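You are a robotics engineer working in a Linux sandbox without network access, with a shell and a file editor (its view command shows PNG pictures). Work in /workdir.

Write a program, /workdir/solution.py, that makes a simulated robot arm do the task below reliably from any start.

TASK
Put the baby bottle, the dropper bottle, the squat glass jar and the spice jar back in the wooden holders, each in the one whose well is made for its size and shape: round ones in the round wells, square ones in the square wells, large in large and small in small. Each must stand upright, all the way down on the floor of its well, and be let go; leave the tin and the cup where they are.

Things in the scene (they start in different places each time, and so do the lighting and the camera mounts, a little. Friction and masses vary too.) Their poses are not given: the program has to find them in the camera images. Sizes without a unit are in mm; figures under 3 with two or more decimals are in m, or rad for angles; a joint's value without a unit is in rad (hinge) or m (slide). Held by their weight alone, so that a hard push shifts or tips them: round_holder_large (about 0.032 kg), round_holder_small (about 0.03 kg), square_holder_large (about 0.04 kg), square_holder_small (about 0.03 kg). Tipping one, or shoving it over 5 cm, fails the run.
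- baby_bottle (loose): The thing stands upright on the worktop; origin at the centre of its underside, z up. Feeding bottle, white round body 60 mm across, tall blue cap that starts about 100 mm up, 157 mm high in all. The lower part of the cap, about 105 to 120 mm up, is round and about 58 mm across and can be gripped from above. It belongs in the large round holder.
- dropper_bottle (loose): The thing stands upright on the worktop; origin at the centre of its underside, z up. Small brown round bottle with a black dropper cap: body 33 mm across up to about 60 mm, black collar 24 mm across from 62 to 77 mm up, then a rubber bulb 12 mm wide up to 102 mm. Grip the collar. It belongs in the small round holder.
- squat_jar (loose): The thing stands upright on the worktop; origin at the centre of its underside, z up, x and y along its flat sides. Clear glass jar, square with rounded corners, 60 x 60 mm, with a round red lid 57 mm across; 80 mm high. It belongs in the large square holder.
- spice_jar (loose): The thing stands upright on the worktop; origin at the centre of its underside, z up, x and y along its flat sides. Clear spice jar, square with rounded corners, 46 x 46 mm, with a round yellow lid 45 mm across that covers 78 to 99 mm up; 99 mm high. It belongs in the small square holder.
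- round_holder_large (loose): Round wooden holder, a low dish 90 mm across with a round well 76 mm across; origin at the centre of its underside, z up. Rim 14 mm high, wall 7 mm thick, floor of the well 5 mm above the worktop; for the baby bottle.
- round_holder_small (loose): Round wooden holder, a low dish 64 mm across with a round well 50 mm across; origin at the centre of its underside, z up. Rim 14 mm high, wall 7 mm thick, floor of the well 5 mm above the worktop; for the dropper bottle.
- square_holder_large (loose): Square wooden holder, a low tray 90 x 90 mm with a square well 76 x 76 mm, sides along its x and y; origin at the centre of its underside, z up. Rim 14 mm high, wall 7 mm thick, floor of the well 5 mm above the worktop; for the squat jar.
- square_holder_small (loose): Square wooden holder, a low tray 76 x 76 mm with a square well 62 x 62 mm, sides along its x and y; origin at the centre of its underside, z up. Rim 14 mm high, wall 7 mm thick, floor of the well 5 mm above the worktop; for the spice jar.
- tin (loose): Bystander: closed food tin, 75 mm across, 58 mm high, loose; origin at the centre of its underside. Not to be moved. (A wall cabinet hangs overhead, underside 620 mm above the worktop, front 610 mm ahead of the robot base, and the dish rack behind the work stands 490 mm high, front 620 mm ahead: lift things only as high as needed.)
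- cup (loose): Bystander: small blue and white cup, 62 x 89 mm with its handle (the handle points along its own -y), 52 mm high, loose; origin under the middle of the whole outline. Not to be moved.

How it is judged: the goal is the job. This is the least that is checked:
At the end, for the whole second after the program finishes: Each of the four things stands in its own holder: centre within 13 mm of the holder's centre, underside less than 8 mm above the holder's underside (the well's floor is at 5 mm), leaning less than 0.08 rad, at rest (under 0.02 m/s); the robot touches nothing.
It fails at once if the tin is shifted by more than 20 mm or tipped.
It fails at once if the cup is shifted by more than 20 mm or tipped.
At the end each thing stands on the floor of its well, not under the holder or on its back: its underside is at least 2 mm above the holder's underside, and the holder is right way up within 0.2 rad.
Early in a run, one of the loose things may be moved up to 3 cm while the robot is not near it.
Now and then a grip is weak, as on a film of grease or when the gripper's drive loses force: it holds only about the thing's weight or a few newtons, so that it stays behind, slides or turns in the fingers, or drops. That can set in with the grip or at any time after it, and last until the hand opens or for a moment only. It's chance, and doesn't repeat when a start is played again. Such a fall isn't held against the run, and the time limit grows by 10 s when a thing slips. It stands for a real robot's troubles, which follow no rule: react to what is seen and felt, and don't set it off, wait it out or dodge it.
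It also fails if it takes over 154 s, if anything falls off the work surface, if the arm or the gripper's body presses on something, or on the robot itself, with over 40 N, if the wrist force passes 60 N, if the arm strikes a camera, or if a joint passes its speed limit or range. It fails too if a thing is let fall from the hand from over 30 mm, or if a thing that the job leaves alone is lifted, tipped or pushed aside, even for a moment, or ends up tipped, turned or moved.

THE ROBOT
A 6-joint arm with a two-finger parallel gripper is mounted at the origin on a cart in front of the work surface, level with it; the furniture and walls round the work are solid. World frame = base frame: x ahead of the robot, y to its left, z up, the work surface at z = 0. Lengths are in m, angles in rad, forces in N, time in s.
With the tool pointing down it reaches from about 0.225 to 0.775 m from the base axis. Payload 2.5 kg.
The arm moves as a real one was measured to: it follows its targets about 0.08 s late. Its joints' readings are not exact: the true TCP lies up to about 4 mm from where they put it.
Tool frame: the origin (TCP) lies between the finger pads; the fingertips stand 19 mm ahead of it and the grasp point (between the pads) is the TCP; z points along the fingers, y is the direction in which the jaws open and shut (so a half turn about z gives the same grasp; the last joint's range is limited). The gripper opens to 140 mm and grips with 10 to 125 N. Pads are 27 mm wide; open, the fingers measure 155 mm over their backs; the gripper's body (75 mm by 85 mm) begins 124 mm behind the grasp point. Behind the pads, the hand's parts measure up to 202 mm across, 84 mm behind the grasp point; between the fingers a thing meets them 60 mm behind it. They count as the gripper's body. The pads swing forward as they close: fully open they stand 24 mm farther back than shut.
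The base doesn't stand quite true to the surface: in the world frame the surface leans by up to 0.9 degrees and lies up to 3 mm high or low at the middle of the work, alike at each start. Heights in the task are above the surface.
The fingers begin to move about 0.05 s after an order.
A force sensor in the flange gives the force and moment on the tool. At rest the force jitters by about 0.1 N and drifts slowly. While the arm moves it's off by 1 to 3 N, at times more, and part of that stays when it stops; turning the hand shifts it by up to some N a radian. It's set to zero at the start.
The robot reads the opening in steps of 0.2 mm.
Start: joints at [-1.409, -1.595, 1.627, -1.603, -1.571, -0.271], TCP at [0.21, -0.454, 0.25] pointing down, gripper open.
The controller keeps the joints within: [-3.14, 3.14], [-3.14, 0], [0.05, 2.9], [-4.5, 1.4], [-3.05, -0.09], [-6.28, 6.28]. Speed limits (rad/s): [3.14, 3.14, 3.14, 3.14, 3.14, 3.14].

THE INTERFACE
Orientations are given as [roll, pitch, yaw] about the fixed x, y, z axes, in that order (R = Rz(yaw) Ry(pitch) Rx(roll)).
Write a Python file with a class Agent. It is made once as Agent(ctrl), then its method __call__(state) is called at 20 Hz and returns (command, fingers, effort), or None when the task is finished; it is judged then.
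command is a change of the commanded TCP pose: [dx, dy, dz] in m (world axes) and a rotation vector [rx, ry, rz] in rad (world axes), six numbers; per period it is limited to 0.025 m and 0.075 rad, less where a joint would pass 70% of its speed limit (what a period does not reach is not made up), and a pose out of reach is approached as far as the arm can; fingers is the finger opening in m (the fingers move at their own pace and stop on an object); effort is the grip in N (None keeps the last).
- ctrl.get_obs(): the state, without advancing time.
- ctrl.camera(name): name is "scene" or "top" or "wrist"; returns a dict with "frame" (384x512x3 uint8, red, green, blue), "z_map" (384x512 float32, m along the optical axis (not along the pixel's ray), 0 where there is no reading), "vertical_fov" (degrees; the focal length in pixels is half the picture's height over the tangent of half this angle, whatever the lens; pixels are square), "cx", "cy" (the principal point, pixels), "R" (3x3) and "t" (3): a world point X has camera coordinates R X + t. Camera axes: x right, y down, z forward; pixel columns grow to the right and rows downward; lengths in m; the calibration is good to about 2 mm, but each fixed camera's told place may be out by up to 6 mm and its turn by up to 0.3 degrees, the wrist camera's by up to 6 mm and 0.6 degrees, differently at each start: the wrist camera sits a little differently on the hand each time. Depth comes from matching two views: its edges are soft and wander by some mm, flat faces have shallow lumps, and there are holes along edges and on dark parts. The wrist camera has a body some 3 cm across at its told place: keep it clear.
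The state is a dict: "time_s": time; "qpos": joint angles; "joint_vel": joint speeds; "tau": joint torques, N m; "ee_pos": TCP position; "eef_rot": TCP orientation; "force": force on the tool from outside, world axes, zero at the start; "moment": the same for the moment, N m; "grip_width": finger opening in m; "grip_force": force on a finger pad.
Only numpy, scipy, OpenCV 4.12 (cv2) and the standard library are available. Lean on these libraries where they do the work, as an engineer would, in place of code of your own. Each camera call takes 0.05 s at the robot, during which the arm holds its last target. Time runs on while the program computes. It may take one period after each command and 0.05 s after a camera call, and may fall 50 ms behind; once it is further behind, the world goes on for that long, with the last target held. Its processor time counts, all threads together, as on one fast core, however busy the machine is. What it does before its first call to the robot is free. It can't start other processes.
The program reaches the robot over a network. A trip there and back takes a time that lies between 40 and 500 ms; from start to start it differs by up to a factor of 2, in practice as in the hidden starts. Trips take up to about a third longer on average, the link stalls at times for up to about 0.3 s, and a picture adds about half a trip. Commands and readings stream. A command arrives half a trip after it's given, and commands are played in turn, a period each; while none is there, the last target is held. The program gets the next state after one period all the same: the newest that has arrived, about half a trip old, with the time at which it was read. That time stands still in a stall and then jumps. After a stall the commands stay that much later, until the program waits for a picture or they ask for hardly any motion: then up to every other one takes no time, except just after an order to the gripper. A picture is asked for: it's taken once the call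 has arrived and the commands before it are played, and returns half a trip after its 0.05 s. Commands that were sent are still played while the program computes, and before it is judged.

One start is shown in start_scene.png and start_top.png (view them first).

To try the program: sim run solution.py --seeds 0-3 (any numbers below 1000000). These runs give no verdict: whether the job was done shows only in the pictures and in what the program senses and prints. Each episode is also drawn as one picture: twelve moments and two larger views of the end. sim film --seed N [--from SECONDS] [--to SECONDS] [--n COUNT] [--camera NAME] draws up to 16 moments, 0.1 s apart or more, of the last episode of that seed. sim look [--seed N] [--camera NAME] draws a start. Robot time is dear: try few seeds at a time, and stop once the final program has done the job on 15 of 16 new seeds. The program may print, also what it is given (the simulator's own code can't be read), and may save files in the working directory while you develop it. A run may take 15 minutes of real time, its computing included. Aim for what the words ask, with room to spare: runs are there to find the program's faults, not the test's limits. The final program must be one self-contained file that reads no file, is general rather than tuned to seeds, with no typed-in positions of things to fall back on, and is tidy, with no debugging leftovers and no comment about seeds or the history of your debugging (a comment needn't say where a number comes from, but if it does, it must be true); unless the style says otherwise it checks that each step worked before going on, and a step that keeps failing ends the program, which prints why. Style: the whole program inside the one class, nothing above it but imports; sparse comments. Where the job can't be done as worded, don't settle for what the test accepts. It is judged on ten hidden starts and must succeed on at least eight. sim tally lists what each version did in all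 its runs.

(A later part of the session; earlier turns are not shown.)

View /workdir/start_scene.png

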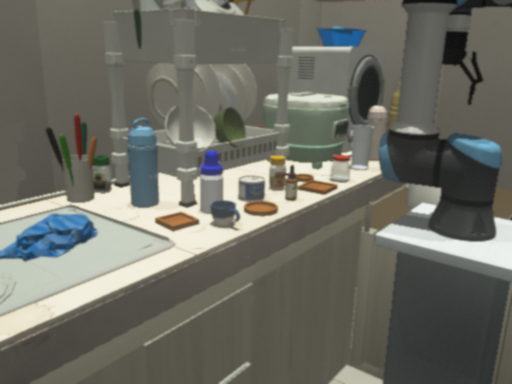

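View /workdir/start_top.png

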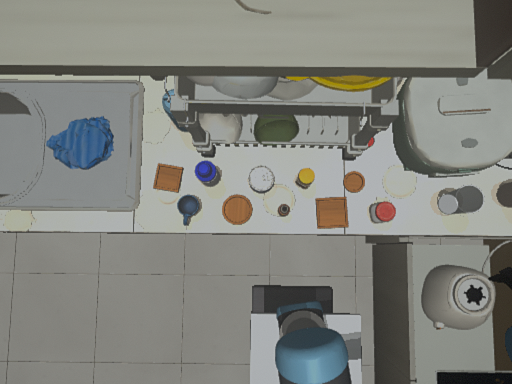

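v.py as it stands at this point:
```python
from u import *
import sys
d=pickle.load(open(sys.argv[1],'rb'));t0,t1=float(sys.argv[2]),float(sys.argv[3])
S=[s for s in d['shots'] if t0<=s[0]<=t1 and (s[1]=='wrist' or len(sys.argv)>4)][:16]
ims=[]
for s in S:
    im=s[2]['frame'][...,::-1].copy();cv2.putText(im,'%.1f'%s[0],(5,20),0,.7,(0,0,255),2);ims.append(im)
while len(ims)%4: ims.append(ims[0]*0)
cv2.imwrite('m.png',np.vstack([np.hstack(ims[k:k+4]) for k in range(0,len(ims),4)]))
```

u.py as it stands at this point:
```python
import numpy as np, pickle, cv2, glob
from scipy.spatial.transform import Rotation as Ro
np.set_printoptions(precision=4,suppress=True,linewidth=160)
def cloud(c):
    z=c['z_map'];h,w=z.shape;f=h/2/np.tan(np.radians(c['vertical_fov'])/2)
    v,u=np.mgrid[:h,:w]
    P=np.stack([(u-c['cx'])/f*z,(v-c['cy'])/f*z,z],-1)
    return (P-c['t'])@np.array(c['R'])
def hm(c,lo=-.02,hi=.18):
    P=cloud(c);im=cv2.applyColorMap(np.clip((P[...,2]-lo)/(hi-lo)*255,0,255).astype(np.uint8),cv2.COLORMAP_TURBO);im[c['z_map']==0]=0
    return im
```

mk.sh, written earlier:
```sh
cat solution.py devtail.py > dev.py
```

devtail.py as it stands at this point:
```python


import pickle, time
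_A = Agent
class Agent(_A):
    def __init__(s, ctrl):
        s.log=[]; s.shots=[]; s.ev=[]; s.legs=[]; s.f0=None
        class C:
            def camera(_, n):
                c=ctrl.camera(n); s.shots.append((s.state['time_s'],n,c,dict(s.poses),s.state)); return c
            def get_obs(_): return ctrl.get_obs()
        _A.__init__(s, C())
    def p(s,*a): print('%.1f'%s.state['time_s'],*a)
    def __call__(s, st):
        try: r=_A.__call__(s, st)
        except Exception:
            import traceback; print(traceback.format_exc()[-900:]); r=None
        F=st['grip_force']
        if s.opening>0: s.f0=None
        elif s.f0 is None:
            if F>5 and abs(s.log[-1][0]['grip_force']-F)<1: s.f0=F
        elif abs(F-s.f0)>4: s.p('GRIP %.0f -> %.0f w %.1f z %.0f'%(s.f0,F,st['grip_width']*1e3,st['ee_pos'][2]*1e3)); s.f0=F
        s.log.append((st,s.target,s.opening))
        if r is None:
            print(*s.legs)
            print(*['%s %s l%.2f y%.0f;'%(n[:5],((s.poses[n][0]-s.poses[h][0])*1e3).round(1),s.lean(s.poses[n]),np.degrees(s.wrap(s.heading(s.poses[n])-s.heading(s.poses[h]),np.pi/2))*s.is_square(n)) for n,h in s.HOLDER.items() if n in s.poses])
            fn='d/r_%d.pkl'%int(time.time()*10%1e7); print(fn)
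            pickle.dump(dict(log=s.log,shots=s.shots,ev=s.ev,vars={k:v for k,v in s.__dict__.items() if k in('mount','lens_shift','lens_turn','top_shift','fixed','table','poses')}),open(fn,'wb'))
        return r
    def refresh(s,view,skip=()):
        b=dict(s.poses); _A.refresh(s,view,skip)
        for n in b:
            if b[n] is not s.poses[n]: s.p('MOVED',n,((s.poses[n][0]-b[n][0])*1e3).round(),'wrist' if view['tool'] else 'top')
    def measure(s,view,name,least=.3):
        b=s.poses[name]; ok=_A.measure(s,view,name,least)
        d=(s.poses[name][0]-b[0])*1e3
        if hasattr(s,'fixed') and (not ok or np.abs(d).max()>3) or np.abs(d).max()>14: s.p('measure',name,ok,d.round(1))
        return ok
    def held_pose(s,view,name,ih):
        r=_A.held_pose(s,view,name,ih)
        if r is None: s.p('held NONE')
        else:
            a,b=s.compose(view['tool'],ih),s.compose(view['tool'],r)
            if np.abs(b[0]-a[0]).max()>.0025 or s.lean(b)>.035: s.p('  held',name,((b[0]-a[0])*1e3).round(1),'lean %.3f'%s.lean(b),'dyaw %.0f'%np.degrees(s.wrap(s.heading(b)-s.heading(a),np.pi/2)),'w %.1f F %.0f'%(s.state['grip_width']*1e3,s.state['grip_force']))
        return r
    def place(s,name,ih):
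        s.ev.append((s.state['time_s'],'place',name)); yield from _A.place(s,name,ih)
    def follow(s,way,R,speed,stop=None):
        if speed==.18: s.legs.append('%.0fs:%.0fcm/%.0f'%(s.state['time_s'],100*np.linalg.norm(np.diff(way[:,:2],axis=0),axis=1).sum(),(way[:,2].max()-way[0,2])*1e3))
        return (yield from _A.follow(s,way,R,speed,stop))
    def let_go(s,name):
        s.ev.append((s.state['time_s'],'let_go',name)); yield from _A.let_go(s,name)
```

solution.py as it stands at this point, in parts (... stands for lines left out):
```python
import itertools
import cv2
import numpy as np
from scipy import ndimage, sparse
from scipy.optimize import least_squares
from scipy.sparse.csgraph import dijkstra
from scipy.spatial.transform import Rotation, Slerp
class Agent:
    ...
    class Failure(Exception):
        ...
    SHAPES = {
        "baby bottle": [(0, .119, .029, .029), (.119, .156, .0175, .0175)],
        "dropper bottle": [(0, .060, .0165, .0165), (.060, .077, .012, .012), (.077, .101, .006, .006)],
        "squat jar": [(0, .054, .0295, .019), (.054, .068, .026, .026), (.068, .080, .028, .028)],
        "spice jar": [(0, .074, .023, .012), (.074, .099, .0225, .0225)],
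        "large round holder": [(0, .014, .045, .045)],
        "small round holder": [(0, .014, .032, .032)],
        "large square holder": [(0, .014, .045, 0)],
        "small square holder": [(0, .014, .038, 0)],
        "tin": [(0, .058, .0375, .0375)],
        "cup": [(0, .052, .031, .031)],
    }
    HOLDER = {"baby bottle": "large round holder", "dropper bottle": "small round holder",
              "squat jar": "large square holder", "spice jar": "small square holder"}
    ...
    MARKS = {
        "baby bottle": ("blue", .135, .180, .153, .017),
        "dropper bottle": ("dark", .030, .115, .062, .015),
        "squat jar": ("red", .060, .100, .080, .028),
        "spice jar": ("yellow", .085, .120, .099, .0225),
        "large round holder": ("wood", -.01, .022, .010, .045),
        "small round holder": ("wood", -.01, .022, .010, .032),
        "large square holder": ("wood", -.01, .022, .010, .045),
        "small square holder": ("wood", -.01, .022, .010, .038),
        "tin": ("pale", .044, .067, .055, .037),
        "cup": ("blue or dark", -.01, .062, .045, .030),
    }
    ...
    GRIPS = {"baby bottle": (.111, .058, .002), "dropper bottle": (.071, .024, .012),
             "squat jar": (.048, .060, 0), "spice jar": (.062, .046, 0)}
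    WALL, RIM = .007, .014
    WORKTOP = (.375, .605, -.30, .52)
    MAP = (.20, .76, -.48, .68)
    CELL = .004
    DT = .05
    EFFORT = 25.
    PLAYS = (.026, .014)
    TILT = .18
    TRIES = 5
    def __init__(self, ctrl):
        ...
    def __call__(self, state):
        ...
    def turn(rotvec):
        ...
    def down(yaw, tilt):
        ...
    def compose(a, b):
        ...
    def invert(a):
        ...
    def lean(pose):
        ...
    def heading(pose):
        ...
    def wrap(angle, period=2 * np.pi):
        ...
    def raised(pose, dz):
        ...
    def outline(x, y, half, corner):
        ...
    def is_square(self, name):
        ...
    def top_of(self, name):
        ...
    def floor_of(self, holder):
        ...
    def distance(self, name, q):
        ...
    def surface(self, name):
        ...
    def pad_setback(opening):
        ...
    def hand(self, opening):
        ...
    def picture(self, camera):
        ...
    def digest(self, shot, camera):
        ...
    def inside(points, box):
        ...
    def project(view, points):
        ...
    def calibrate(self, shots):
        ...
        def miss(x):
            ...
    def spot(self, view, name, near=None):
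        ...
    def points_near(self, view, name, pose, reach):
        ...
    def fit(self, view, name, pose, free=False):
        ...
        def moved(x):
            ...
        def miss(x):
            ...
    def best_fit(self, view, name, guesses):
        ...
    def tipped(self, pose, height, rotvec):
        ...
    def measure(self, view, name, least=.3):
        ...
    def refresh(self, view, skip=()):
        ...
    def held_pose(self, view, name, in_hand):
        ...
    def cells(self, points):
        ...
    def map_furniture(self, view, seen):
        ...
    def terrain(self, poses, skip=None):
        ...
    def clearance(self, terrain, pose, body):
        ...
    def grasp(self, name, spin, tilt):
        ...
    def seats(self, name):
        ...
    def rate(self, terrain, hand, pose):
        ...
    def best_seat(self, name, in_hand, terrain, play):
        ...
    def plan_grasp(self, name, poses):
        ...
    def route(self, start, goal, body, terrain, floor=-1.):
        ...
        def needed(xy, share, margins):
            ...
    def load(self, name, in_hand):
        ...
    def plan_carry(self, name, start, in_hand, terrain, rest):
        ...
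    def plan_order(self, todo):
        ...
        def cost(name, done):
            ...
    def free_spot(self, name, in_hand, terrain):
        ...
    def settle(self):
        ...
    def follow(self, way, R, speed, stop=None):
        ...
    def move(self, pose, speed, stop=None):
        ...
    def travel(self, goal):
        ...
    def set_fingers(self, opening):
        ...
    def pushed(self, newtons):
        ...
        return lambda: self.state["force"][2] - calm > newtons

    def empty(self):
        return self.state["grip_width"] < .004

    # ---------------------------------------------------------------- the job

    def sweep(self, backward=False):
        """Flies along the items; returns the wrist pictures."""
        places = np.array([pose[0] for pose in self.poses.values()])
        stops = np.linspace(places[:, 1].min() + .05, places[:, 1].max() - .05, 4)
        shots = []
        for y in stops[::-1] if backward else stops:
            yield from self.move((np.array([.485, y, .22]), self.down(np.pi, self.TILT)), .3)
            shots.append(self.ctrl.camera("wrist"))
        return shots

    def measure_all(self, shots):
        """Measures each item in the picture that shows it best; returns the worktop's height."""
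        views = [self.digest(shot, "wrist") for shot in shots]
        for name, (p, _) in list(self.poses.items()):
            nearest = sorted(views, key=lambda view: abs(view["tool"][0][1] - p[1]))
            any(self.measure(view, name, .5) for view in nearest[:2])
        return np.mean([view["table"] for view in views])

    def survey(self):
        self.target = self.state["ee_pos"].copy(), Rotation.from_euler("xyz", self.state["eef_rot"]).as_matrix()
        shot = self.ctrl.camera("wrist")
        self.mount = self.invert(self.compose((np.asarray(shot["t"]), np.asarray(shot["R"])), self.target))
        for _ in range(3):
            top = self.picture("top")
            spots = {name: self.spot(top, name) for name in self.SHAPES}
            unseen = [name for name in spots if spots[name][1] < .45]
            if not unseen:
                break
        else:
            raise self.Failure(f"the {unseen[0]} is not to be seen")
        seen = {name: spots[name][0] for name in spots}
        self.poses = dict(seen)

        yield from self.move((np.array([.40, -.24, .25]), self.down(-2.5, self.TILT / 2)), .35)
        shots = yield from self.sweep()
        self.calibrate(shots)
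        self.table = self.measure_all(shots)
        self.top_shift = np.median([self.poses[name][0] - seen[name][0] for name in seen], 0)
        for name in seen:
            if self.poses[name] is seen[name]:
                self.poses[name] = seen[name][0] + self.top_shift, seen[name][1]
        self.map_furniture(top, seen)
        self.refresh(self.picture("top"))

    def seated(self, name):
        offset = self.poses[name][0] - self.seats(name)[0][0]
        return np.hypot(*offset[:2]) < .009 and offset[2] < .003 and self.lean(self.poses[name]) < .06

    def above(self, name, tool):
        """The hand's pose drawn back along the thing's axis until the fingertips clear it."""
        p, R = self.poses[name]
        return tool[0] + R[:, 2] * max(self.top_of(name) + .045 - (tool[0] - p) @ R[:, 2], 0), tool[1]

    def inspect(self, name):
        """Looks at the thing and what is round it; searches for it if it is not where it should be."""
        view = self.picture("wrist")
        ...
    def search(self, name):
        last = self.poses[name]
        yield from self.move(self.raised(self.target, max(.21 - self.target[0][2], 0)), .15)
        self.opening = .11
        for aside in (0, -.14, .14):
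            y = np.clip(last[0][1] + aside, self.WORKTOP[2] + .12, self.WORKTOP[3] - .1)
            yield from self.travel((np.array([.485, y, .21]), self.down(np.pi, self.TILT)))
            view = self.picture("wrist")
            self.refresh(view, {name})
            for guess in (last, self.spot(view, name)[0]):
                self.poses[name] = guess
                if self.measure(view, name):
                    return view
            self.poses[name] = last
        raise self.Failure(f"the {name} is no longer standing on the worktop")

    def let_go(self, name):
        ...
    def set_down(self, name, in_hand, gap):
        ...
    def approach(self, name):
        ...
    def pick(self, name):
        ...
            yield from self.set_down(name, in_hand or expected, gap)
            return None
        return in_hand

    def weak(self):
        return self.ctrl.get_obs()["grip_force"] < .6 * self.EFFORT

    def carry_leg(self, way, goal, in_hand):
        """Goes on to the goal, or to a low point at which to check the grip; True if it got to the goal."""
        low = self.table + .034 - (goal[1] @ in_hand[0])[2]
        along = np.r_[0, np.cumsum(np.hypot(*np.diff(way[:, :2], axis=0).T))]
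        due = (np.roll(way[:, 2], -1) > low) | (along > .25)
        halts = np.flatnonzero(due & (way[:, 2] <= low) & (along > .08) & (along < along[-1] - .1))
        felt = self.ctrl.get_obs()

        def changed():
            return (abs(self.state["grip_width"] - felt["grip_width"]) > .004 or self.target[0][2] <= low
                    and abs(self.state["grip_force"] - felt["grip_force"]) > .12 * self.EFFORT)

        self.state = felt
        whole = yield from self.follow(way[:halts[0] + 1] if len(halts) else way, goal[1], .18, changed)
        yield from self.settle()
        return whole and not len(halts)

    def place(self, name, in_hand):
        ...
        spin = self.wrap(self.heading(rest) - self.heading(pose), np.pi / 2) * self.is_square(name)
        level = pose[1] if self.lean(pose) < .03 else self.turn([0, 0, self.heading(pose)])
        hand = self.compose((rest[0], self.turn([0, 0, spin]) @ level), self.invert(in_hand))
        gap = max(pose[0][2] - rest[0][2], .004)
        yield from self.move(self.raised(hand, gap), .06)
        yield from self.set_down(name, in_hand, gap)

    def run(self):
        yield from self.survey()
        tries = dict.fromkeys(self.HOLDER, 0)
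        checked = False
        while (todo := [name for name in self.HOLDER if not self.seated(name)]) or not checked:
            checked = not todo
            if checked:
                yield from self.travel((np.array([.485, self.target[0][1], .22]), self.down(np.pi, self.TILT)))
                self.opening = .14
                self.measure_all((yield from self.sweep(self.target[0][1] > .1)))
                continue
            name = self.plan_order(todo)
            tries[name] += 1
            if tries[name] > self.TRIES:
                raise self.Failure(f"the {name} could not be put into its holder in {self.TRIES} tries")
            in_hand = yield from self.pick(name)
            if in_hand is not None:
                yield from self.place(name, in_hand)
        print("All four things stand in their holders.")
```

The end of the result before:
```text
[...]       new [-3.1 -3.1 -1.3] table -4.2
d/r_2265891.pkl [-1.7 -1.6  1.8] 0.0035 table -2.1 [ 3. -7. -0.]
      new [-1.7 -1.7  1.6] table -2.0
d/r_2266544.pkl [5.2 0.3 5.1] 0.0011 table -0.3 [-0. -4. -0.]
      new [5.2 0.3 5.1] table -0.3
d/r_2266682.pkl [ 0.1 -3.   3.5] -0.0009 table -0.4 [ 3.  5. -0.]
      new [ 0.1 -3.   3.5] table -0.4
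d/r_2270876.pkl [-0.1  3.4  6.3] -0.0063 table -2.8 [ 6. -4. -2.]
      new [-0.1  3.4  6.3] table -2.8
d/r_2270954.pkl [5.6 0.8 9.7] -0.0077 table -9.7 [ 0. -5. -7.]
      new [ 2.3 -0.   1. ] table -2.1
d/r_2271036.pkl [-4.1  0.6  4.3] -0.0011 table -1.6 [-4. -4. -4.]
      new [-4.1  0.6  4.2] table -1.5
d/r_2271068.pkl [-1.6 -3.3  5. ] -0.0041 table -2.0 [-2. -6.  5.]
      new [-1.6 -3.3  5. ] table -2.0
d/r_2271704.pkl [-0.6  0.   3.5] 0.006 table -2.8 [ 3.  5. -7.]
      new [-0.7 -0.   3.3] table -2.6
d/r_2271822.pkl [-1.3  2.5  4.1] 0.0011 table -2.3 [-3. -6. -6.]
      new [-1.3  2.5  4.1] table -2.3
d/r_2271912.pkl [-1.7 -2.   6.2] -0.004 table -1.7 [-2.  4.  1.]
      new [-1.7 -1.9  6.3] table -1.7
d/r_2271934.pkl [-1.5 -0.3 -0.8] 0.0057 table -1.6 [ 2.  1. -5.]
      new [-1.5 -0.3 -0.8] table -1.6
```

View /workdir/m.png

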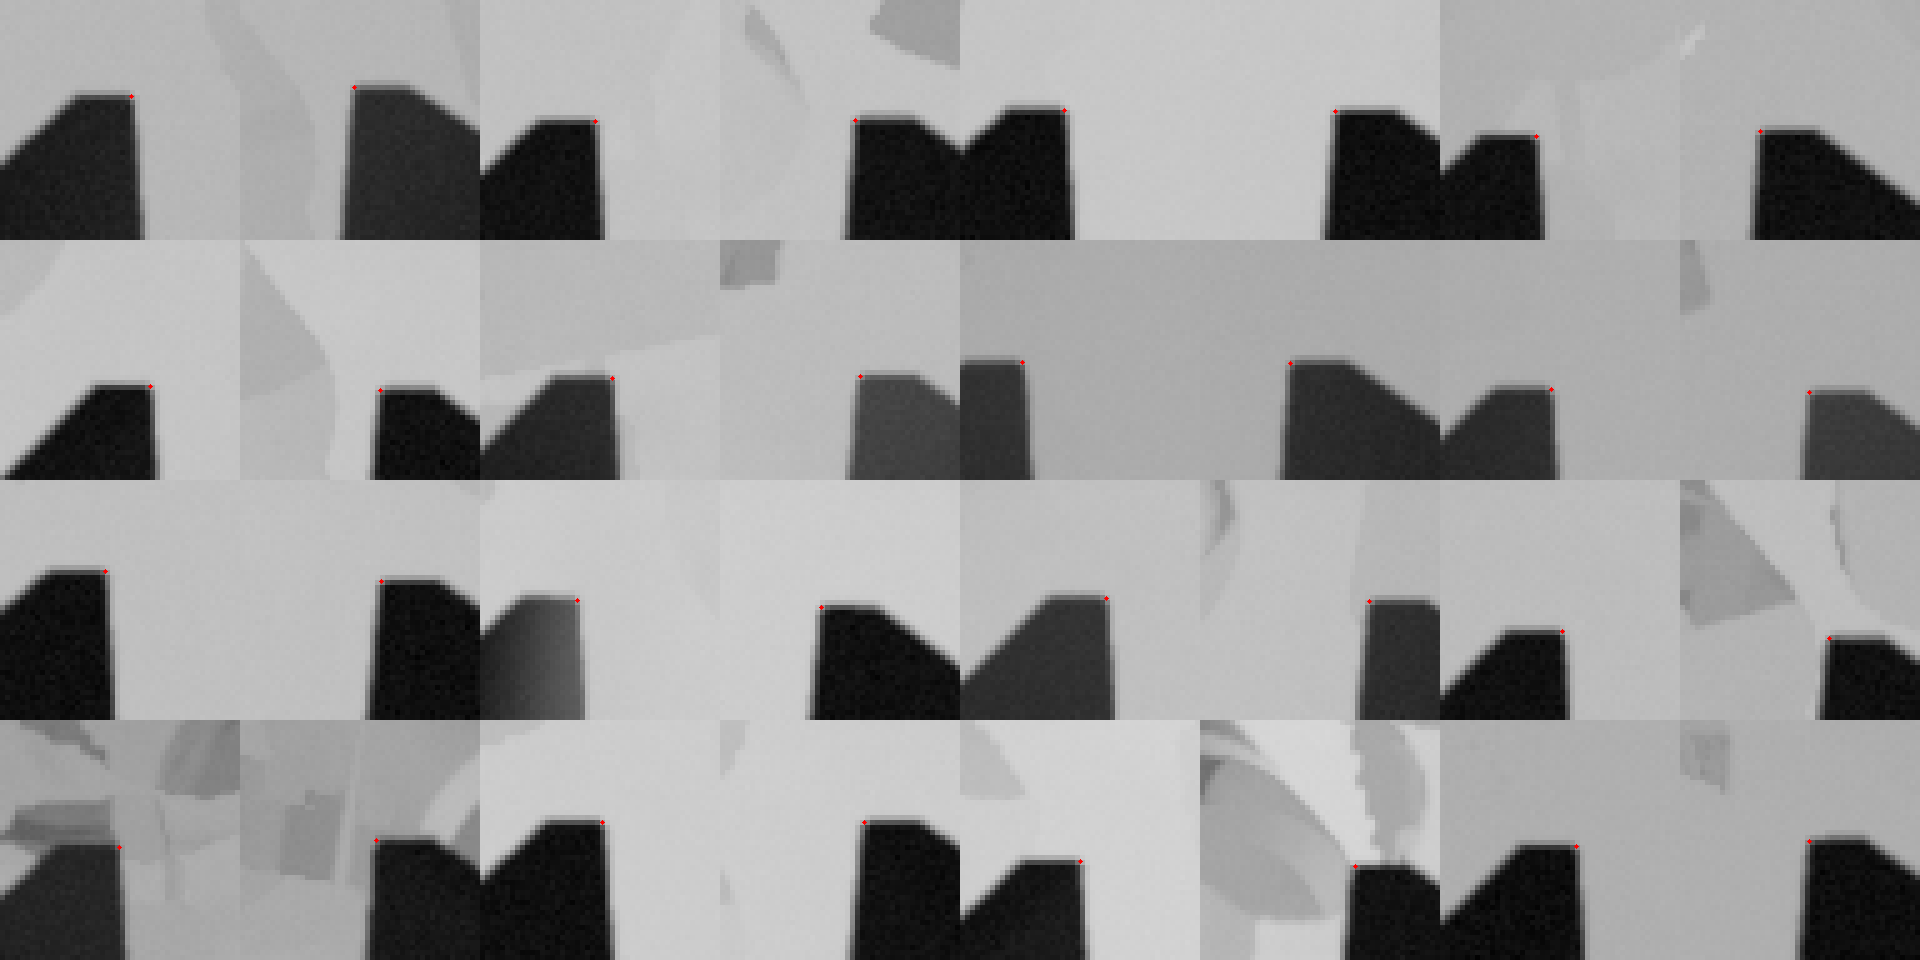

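```bash
cd /workdir; python3 - <<'E'
exec(open('edlib.py').read())
between("    def measure_all(self","    def survey(self",'''    def measure_all(self, views):
        """Measures each item in the picture that shows it best; returns those not seen well."""
        def nearest(name):
            return sorted(views, key=lambda view: abs(view["tool"][0][1] - self.poses[name][0][1]))[:2]

        return [name for name in self.SHAPES if not any(self.measure(view, name, .5) for view in nearest(name))]

''')
rep('''        self.table = self.measure_all(shots)
        self.top_shift = np.median([self.poses[name][0] - seen[name][0] for name in seen], 0)
        for name in seen:
            if self.poses[name] is seen[name]:
                self.poses[name] = seen[name][0] + self.top_shift, seen[name][1]
''','''        views = [self.digest(shot, "wrist") for shot in shots]
        self.table = np.mean([view["table"] for view in views])
        unseen = self.measure_all(views)
        self.top_shift = np.median([self.poses[name][0] - seen[name][0] for name in seen], 0)
        for name in unseen:
            self.poses[name] = seen[name][0] + self.top_shift, seen[name][1]
''')
rep('''                yield from self.travel((np.array([.485, self.target[0][1], .22]), self.down(np.pi, self.TILT)))
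                self.opening = .14
                self.measure_all((yield from self.sweep(self.target[0][1] > .1)))
''','''                yield from self.review()
''')
rep('''    def run(self):''','''    def review(self):
        """Looks over the finished work once more."""
        yield from self.travel(self.lookout(self.target[0][1]))
        self.opening = .14
        shots = yield from self.sweep(self.target[0][1] > .1)
        for name in self.measure_all([self.digest(shot, "wrist") for shot in shots]):
            if name in self.HOLDER:
                yield from self.search(name)

    def run(self):''')
rep('''    def sweep(self''','''    def lookout(self, y):
        y = np.clip(y, self.WORKTOP[2] + .12, self.WORKTOP[3] - .1)
        return np.array([.485, y, .22]), self.down(np.pi, self.TILT)

    def sweep(self''')
rep("self.move((np.array([.485, y, .22]), self.down(np.pi, self.TILT)), .3)","self.move(self.lookout(y), .3)")
rep('''            y = np.clip(last[0][1] + aside, self.WORKTOP[2] + .12, self.WORKTOP[3] - .1)
            yield from self.travel((np.array([.485, y, .21]), self.down(np.pi, self.TILT)))
''','''            yield from self.travel(self.lookout(last[0][1] + aside))
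''')
save()
E
cat > inj.py <<'E'


_B = Agent
class Agent(_B):
    def __init__(s,c):
        _B.__init__(s,c); s.done=set(); s.t_in=None; s.mode=None; s.k=0; s.rng=np.random.default_rng(int(time.time()*1e3)%2**31)
    def carry_leg(s,way,goal,ih):
        if s.cur not in s.done:
            s.done.add(s.cur); s.k+=1
            s.t_in=s.state['time_s']+s.rng.uniform(.7,1.2); s.mode='drop' if s.k!=2 else 'weak'; s.w0=s.state['grip_width']; s.ih=ih; s.n=0
        return (yield from _B.carry_leg(s,way,goal,ih))
    def place(s,name,ih):
        s.cur=name; yield from _B.place(s,name,ih)
    def weak(s): return _B.weak(s) or (s.mode=='weak' and s.n>0)
    def __call__(s,st):
        on=s.t_in is not None and st['time_s']>s.t_in
        if on and s.mode=='weak':
            if s.n==0: s.p('INJECT weak',s.cur)
            s.n+=1; st=dict(st,grip_force=8.)
            if s.opening>0: s.t_in=s.mode=None
        r=_B.__call__(s,st)
        if r is not None and on and s.mode=='drop':
            z=s.compose(s.target,s.ih)[0]
            if s.n==0 and z[2]-s.table>.03: return r
            if s.n==0: s.p('INJECT drop',s.cur,z.round(3))
            s.n+=1
            if s.n>=5: s.t_in=None
            return r[0],s.w0+.006,r[2]
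        return r
E
sh mk.sh; cat dev.py inj.py > devinj.py; sim run devinj.py --seeds 21-23 | grep -v "printed:" | sed 's/peaks (.*limit)://'
```

```text
seed 21: ran (29.42 s, 2.11 s of it while the program computed)
   {'wrist_N': 4.39, 'joint_speed': 0.54}
    6.8 measure spice jar True [20.7 -8.9 -7.6]
    14.2 INJECT drop baby bottle [ 0.488 -0.088  0.025]
    14.3 GRIP 25 -> 0 w 60.7 z 136
    14.6   held baby bottle [-7.5 14.3 -8.3] lean 0.168 dyaw -0 w 55.7 F 25
    The baby bottle is not held firmly.
    14.7 GRIP 0 -> 25 w 55.7 z 136
    25.4 INJECT weak dropper bottle
    25.4 GRIP 22 -> 8 w 22.3 z 96
    The dropper bottle is not held firmly.
    Stopped: the dropper bottle does not get to its holder
    13s:24cm/16 15s:5cm/13 25s:25cm/16 26s:0cm/4 26s:0cm/3 26s:0cm/2 27s:0cm/2 27s:0cm/2 27s:0cm/1 27s:0cm/1 28s:0cm/1 28s:0cm/1
    baby  [-0.2 -0.6  5.2] l0.00 y0; dropp [ 84.  618.5  -3.8] l0.00 y0; squat [  78.7 -204.1    0.7] l0.00 y25; spice [115.6 338.   -1.8] l0.00 y19;
    d/r_2273459.pkl
seed 22: ran (34.96 s, 2.19 s of it while the program computed)
   {'wrist_N': 13.88, 'joint_speed': 0.54}
    7.6 MOVED baby bottle [-12.  18.   0.] top
    15.3 INJECT drop spice jar [0.493 0.144 0.024]
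    15.5 GRIP 25 -> 0 w 48.5 z 84
    15.7   held spice jar [ 18.8   0.1 -18.2] lean 0.429 dyaw 9 w 47.8 F 25
    The spice jar is not held firmly.
    15.9 GRIP 0 -> 25 w 47.8 z 84
    25.6 measure baby bottle True [ 1.3 -6.2 -0.3]
    30.1 INJECT weak baby bottle
    30.2 GRIP 25 -> 8 w 55.7 z 121
    The baby bottle is not held firmly.
    Stopped: the baby bottle does not get to its holder
    14s:26cm/13 16s:19cm/116 29s:26cm/12 31s:0cm/7 31s:0cm/5 31s:0cm/4 32s:0cm/3 32s:0cm/3 32s:0cm/2 33s:0cm/2 33s:0cm/1 33s:0cm/1
    baby  [  76.8 -339.1    2.2] l0.00 y0; dropp [ -97.2 -200.6    0.6] l0.00 y0; squat [ 88.5 498.   -2.9] l0.00 y-24; spice [ 1.4 -0.5  6.7] l0.00 y41;
    d/r_2273500.pkl
seed 23: ran (32.34 s, 2.14 s of it while the program computed)
   {'wrist_N': 9.3, 'joint_speed': 0.54}
    15.0 INJECT drop spice jar [ 0.467 -0.002  0.025]
    15.1 GRIP 25 -> 0 w 48.5 z 85
    15.4   held spice jar [  1.    0.3 -26.4] lean 0.007 dyaw -1 w 46.7 F 0
    The spice jar is not held firmly.
    15.6 GRIP 0 -> 25 w 44.2 z 85
    16.6 measure small square holder True [ -5.3 -16.9   0.5]
    27.1 INJECT weak baby bottle
    27.2 GRIP 25 -> 8 w 55.7 z 121
    The baby bottle is not held firmly.
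    Stopped: the baby bottle does not get to its holder
    14s:22cm/16 16s:5cm/27 17s:2cm/1 27s:25cm/16 28s:0cm/8 28s:0cm/6 28s:0cm/5 29s:0cm/4 29s:0cm/3 30s:0cm/3 30s:0cm/2 30s:0cm/2 31s:0cm/1
    baby  [ 90.3 216.9  -1.5] l0.00 y0; dropp [-81.  487.8  -3.9] l0.00 y0; squat [ -93.2 -210.5    0.3] l0.00 y-32; spice [ 0.5 -0.3  6.7] l0.00 y-1;
    d/r_2273471.pkl
seed 21 drawn, picture: /workdir/pics/film_25_21.png
seed 22 drawn, picture: /workdir/pics/film_25_22.png
seed 23 drawn, picture: /workdir/pics/film_25_23.png
3 run
```

```bash
cd /workdir; python3 v.py d/r_2273500.pkl 10 26; cat > a10.py <<'E'
from u import *
import solution
d=pickle.load(open('d/r_2273500.pkl','rb'));A=solution.Agent(None);A.__dict__.update(d['vars'])
S=[s for s in d['shots'] if s[1]=='wrist' and 10<s[0]<20];n='spice jar'
A.poses=S[1][3];ih=None
for t,_,c,poses,st in S[1:]:
    A.state=st;v=A.digest(c,'wrist');ih=ih or A.compose(A.invert(A.raised(v['tool'],-.012)),poses[n]);ih=A.held_pose(v,n,ih);A.target=v['tool']
    w=A.compose(v['tool'],ih);print(t,w[0],np.degrees(Ro.from_matrix(w[1]).as_euler('xyz')),np.degrees(Ro.from_matrix(v['tool'][1]).as_euler('xyz')))
    T=A.terrain(A.poses,n);f=A.free_spot(n,ih,T);print('  free',f and (f[0],A.plan_carry(n,A.target,ih,T,f)[2]),A.plan_carry(n,A.target,ih,T,A.best_seat(n,ih,T,.026)[1])[2])
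for k,p in A.poses.items():print(k,p[0])
E
python3 a10.py
```

View /workdir/m.png

```text
14.1917 [ 0.5402 -0.0013  0.0103] [  0.0542  -0.4478 108.9591] [ 179.9932   10.3006 -160.7066]
  free (array([ 0.543 , -0.0033, -0.0016]), np.float64(0.0)) 0.5966927330745573
15.7083 [0.5009 0.1584 0.0058] [ 23.1992  -8.4371 -67.9435] [-179.7801   10.3534 -164.8126]
  free None 0.3656963118862007
18.325 [0.4486 0.34   0.0237] [ -0.1223  -0.0546 -41.5134] [ 175.1042  -13.7395 -178.21  ]
  free (array([ 0.435 ,  0.422 , -0.0016]), np.float64(0.2971455005643403)) 0.150878354075468
baby bottle [ 0.5235 -0.1275  0.0003]
dropper bottle [ 0.447  -0.0605 -0.0017]
squat jar [ 0.5332  0.2827 -0.0028]
spice jar [ 0.5408 -0.0014 -0.0015]
large round holder [ 0.4481  0.2054 -0.0023]
small round holder [ 0.5442  0.1401 -0.0023]
large square holder [ 0.4447 -0.2153  0.0001]
small square holder [ 0.448   0.3407 -0.0031]
tin [ 0.439   0.07   -0.0013]
cup [ 0.535   0.424  -0.0031]
```

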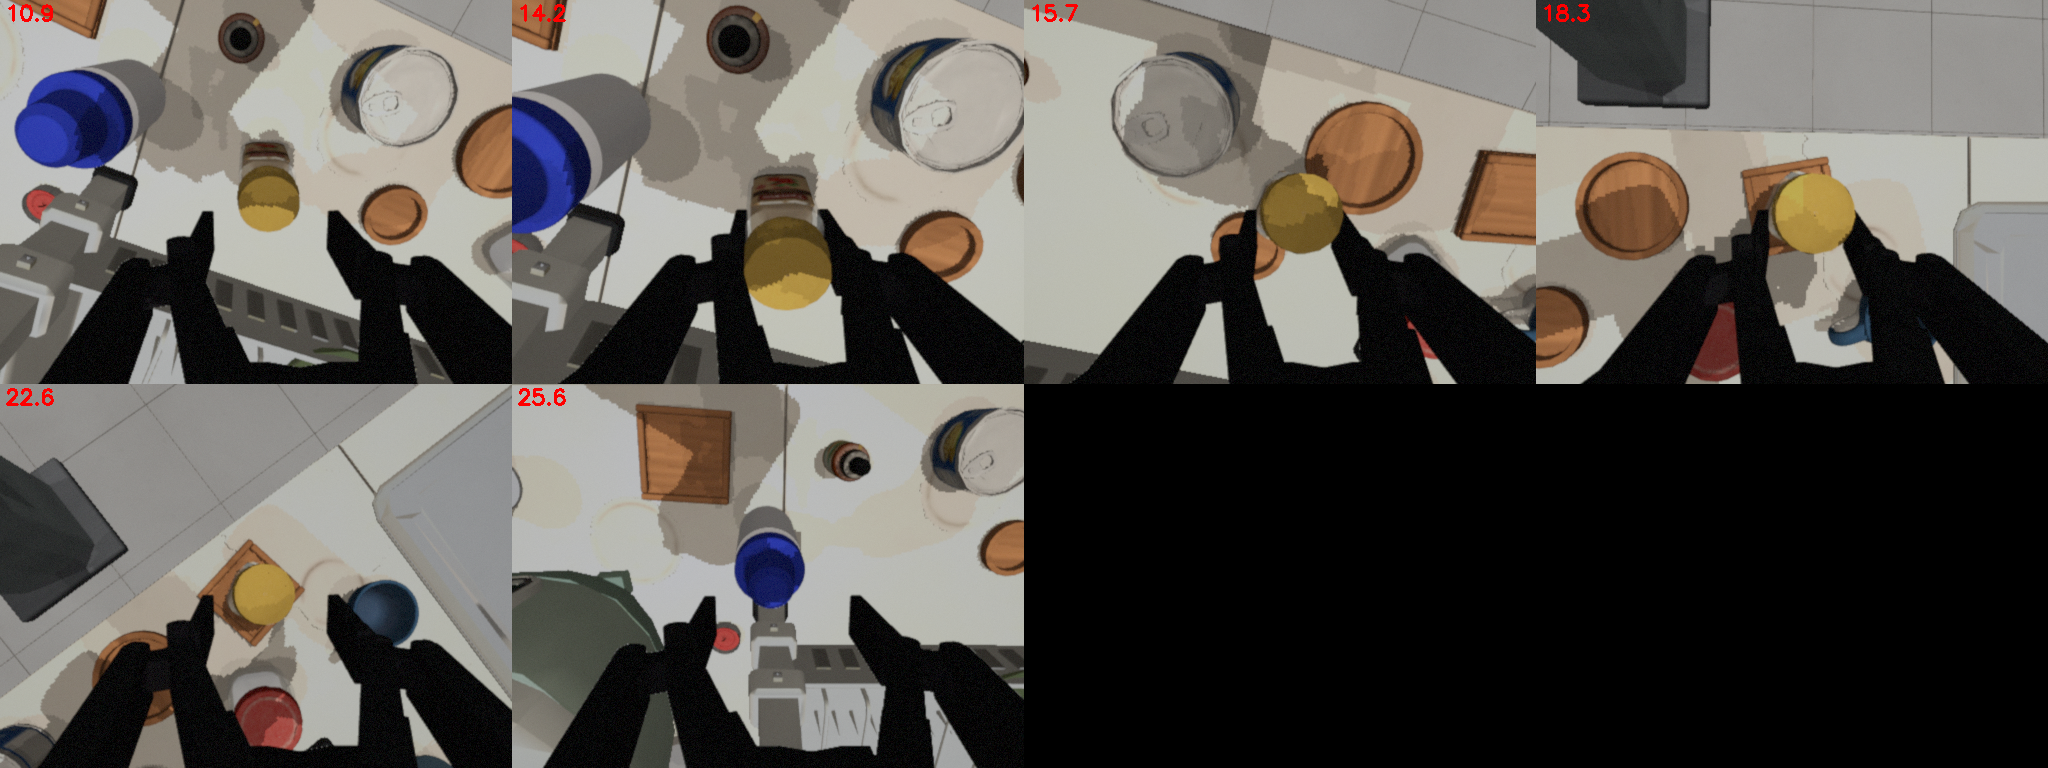

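```bash
cd /workdir; python3 - <<'E'
exec(open('edlib.py').read())
between("    def seated(self","    def above(self",'''    def seated(self, name):
        pose, seat = self.poses[name], self.seats(name)[0]
        offset = pose[0] - seat[0]
        askew = self.is_square(name) and abs(self.wrap(self.heading(pose) - self.heading(seat), np.pi / 2)) > .3
        return np.hypot(*offset[:2]) < .009 and offset[2] < .003 and self.lean(pose) < .06 and not askew

''')
between("    def carry_leg(self","    def review(self",'''    def carry_leg(self, way, goal, in_hand, sliding):
        """Goes on to the goal, or to a low point at which to check the grip; True if it got to the goal."""
        low = self.table + .034 - (goal[1] @ in_hand[0])[2]
        along = np.r_[0, np.cumsum(np.hypot(*np.diff(way[:, :2], axis=0).T))]
        due = (np.roll(way[:, 2], -1) > low) | (along > (.12 if sliding else .25))
        halts = np.flatnonzero(due & (way[:, 2] <= low) & (along > .08) & (along < along[-1] - .1))
        felt = self.state = self.ctrl.get_obs()

        def changed():
            drop = felt["grip_force"] - self.state["grip_force"]
            return (abs(self.state["grip_width"] - felt["grip_width"]) > .004
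                    or self.target[0][2] <= low and (drop if sliding else abs(drop)) > .15 * self.EFFORT)

        whole = yield from self.follow(way[:halts[0] + 1] if len(halts) else way, goal[1], .16, changed)
        yield from self.settle()
        return whole and not len(halts)

    def carry(self, name, in_hand):
        """Carries the thing over its well, or over a nearer free spot if it slides in the fingers.

        Returns its pose in the hand and the pose to stand it in, or None if it has left the hand.
        """
        holder, firm, sliding, spot = self.HOLDER[name], in_hand, False, None
        for _ in range(12):
            terrain = self.terrain(self.poses, name)
            rest = spot or self.best_seat(name, in_hand, terrain, self.play)[1]
            goal, way, cost = self.plan_carry(name, self.target, in_hand, terrain, rest)
            if spot is None and (sliding or way is None) and (free := self.free_spot(name, in_hand, terrain)):
                other = self.plan_carry(name, self.target, in_hand, terrain, free)
                if other[2] + (0 if self.weak() else .1) < cost:
                    rest = spot = free
                    goal, way, cost = other
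            if way is None:
                raise self.Failure(f"there is no free way for the {name}")
            arrived = yield from self.carry_leg(way, goal, in_hand, sliding)

            view = self.picture("wrist")
            now = self.held_pose(view, name, in_hand)
            in_hand = now or in_hand
            pose = self.compose(self.target, in_hand)
            self.state = self.ctrl.get_obs()
            if self.empty():
                print(f"The {name} slipped out of the fingers.")
                self.poses[name] = np.r_[pose[0][:2], self.table], np.eye(3)
                yield from self.search(name)
                return None
            if not sliding and (now is None or self.weak() or np.linalg.norm(now[0] - firm[0]) > .007):
                print(f"The {name} is not held firmly.")
                sliding = True
            if self.weak() and pose[0][2] < view["table"] + .009 and self.lean(pose) < .15:
                self.play = self.PLAYS[-1]
                yield from self.set_down(name, in_hand, max(pose[0][2] - view["table"], 0))
                return None
            if arrived and spot is None:
                before = self.poses[holder][0]
                if not self.measure(view, holder):
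                    self.refresh(self.picture("top"), {name})
                arrived = np.linalg.norm(self.poses[holder][0] - before) < .008
                rest = self.seats(name)[0]
            if arrived:
                return in_hand, rest
        raise self.Failure(f"the {name} does not get to its holder")

    def place(self, name, in_hand, rest):
        """Centres and squares the thing over its resting pose and stands it there."""
        pose = self.compose(self.target, in_hand)
        spin = self.wrap(self.heading(rest) - self.heading(pose), np.pi / 2) * self.is_square(name)
        level = pose[1] if self.lean(pose) < .03 else self.turn([0, 0, self.heading(pose)])
        hand = self.compose((rest[0], self.turn([0, 0, np.clip(spin, -.2, .2)]) @ level), self.invert(in_hand))
        gap = max(pose[0][2] - rest[0][2], .004)
        yield from self.move(self.raised(hand, gap), .06)
        yield from self.set_down(name, in_hand, gap)

''')
rep('''            if in_hand is not None:
                yield from self.place(name, in_hand)
''','''            if in_hand and (arrival := (yield from self.carry(name, in_hand))):
                yield from self.place(name, *arrival)
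''')
save()
s=open('devtail.py').read().replace("speed==.18","speed==.16")
i=s.index("    def place(");j=s.index("    def follow(");s=s[:i]+s[j:]
open('devtail.py','w').write(s)
E
cat > inj.py <<'E'


_B = Agent
class Agent(_B):
    def __init__(s,c):
        _B.__init__(s,c); s.done=set(); s.t_in=None; s.mode=None; s.k=0; s.n=0; s.rng=np.random.default_rng(int(time.time()*1e3)%2**31)
        g=s.ctrl.get_obs; s.ctrl.get_obs=lambda: s.fake(g())
    def fake(s,st): return dict(st,grip_force=8.) if s.mode=='weak' and s.n else st
    def carry_leg(s,way,goal,ih,sl):
        if s.cur not in s.done:
            s.done.add(s.cur); s.k+=1
            s.t_in=s.state['time_s']+s.rng.uniform(.6,1.2); s.mode='loose' if s.k!=2 else 'weak'; s.w0=s.state['grip_width']; s.ih=ih; s.n=0
        return (yield from _B.carry_leg(s,way,goal,ih,sl))
    def carry(s,name,ih):
        s.cur=name; return (yield from _B.carry(s,name,ih))
    def __call__(s,st):
        if s.opening>0: s.t_in=s.mode=None; s.n=0
        if s.t_in is not None and st['time_s']>s.t_in and not s.n:
            z=s.compose(s.target,s.ih)[0]
            if z[2]-s.table<.03: s.n=1; s.p('INJECT',s.mode,s.cur,z.round(3))
        r=_B.__call__(s,s.fake(st))
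        if r is not None and s.n and s.mode=='loose' and s.opening==0: return r[0],s.w0+.0025,r[2]
        return r
E
sh mk.sh; cat dev.py inj.py > devinj.py; sim run devinj.py --seeds 21-23 | grep -v "printed:" | sed 's/peaks (.*limit)://'
```

```text
seed 21: stopped at 66.98 s: the arm or the gripper's body pressed on something with over 40 N (66.98 s, 4.07 s of it while the program computed)
   {'wrist_N': 28.86, 'joint_speed': 0.67}
    6.8 measure spice jar True [20.4 -9.1 -7.6]
    13.9 INJECT loose baby bottle [ 0.453 -0.04   0.024]
    14.1 GRIP 25 -> 0 w 57.7 z 134
    14.3   held baby bottle [  0.1  14.4 -13.7] lean 0.144 dyaw -0 w 58.0 F 0
    The baby bottle is not held firmly.
    15.7 held NONE
    19.4 measure baby bottle False [0. 0. 0.]
    20.7 measure baby bottle False [0. 0. 0.]
    20.7 measure baby bottle True [14.3 22.9 11.1]
    25.5   held baby bottle [-0.4  0.3 -0.6] lean 0.171 dyaw 0 w 55.4 F 25
    33.0 MOVED small square holder [10.  2.  0.] top
    36.5 INJECT weak dropper bottle [0.512 0.31  0.015]
    36.5 GRIP 22 -> 8 w 22.5 z 97
    The dropper bottle is not held firmly.
    44.8 GRIP 22 -> 14 w 22.5 z 80
    45.1   held dropper bottle [ 1.3 -0.1 -3. ] lean 0.008 dyaw 0 w 22.5 F 11
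    The dropper bottle did not come up firmly.
    65.4 INJECT loose spice jar [0.492 0.214 0.023]
    65.6 GRIP 25 -> 0 w 46.9 z 84
    65.9   held spice jar [-85.9   4.2  25.2] lean 1.799 dyaw -16 w 47.2 F 0
    The spice jar is not held firmly.
seed 22: ran (27.2 s, 2.04 s of it while the program computed)
   {'wrist_N': 2.24, 'joint_speed': 0.54}
    7.6 MOVED baby bottle [-12.  16.   0.] top
    15.3 INJECT loose spice jar [0.515 0.109 0.024]
    15.5 GRIP 25 -> 0 w 46.2 z 84
    15.7 held NONE
    The spice jar is not held firmly.
    17.1 held NONE
    20.9 measure large round holder True [-1.5 17.6  0.6]
    20.9 MOVED large round holder [-2. 18.  1.] wrist
    20.9 measure spice jar False [0. 0. 0.]
    22.8 measure spice jar False [0. 0. 0.]
    22.8 measure spice jar False [0. 0. 0.]
    24.0 measure spice jar False [0. 0. 0.]
    24.0 measure spice jar False [0. 0. 0.]
    25.6 measure spice jar False [0. 0. 0.]
    25.6 measure spice jar False [0. 0. 0.]
    Stopped: the spice jar is no longer standing on the worktop
    14s:25cm/13 16s:6cm/0
    baby  [  77.  -352.6    1.9] l0.00 y0; dropp [ -97.2 -200.7    0.6] l0.00 y-0; squat [ 88.5 498.1  -2.9] l0.00 y-24; spice [  70.9 -271.2   -2.7] l0.00 y6;
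    d/r_2274790.pkl
seed 23: stopped at 103.48 s: the program stopped with an error, or used up its computing time (103.48 s, 6.37 s of it while the program computed)
   {'wrist_N': 14.36, 'joint_speed': 0.54}
    Traceback (most recent call last):
      File "/workdir/devinj.py", line 966, in __call__
        r=_B.__call__(s,s.fake(st))
      File "/workdir/devinj.py", line 923, in __call__
        pickle.dump(dict(log=s.log,shots=s.shots,ev=s.ev,vars={k:v for k,v in s.__dict__.items() if k in('mount','lens_shift','lens_turn','top_shift','fixed','table','poses')}),open(fn,'wb'))
        ~~~~~~~~~~~^^^^^^^^^^^^^^^^^^^^^^^^^^^^^^^^^^^^^^^^^^^^^^^^^^^^^^^^^^^^^^^^^^^^^^^^^^^^^^^^^^^^^^^^^^^^^^^^^^^^^^^^^^^^^^^^^^^^^^^^^^^^^^^^^^^^^^^^^^^^^^^^^^^^^^^^^^^^^^^^^^^^^^^^^^^^
    OSError: [Errno 27] File too large
    14.7 INJECT loose spice jar [0.491 0.058 0.025]
    14.9 GRIP 25 -> 0 w 46.7 z 85
    15.1   held spice jar [  0.6   0.5 -12.6] lean 0.059 dyaw 6 w 47.2 F 0
    The spice jar is not held firmly.
    16.5   held spice jar [  1.5   6.9 -25.4] lean 0.072 dyaw -10 w 47.2 F 0
    18.5 measure spice jar True [-1.7 -4.8  3.9]
    18.5 measure small square holder True [-18.7 -56.    0.6]
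    25.5 INJECT weak baby bottle [0.541 0.215 0.01 ]
    25.5 GRIP 26 -> 8 w 55.7 z 121
    The baby bottle is not held firmly.
    31.7 MOVED dropper bottle [-1. -1.  1.] wrist
    35.7 INJECT loose squat jar [0.474 0.271 0.019]
    35.9 GRIP 27 -> 9 w 57.7 z 64
    36.0 GRIP 9 -> 0 w 59.3 z 67
    36.2   held squat jar [ -3.7  -1.  -30.7] lean 0.008 dyaw 1 w 59.3 F 0
    The squat jar is not held firmly.
    38.0 measure squat jar True [0.5 0.8 4.1]
    65.0 GRIP 21 -> 6 w 23.2 z 79
    65.4   held dropper bottle [  0.6   0.9 -11.8] lean 0.019 dyaw 0 w 20.2 F 26
    The dropper bottle did not come up firmly.
    65.4 GRIP 6 -> 26 w 20.2 z 91
    71.5 INJECT loose dropper bottle [0.449 0.235 0.01 ]
    71.7 GRIP 21 -> 4 w 24.2 z 93
    The dropper bottle is not held firmly.
    All four things stand in their holders.
    14s:22cm/16 15s:11cm/13 25s:25cm/16 26s:0cm/8 35s:25cm/23 43s:15cm/23 55s:6cm/15 71s:26cm/17 72s:1cm/8 80s:25cm/16 82s:12cm/16 92s:18cm/16
    baby  [ 1.3 -0.2  5.1] l0.00 y0; dropp [0.4 0.2 4.5] l0.00 y0; squat [0.5 0.1 6.3] l0.00 y1; spice [ 0.6 -0.7  6.7] l0.00 y1;
    d/r_2275961.pkl
seed 21 drawn, picture: /workdir/pics/film_28_21.png
seed 22 drawn, picture: /workdir/pics/film_28_22.png
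seed 23 drawn, picture: /workdir/pics/film_28_23.png
3 run
```

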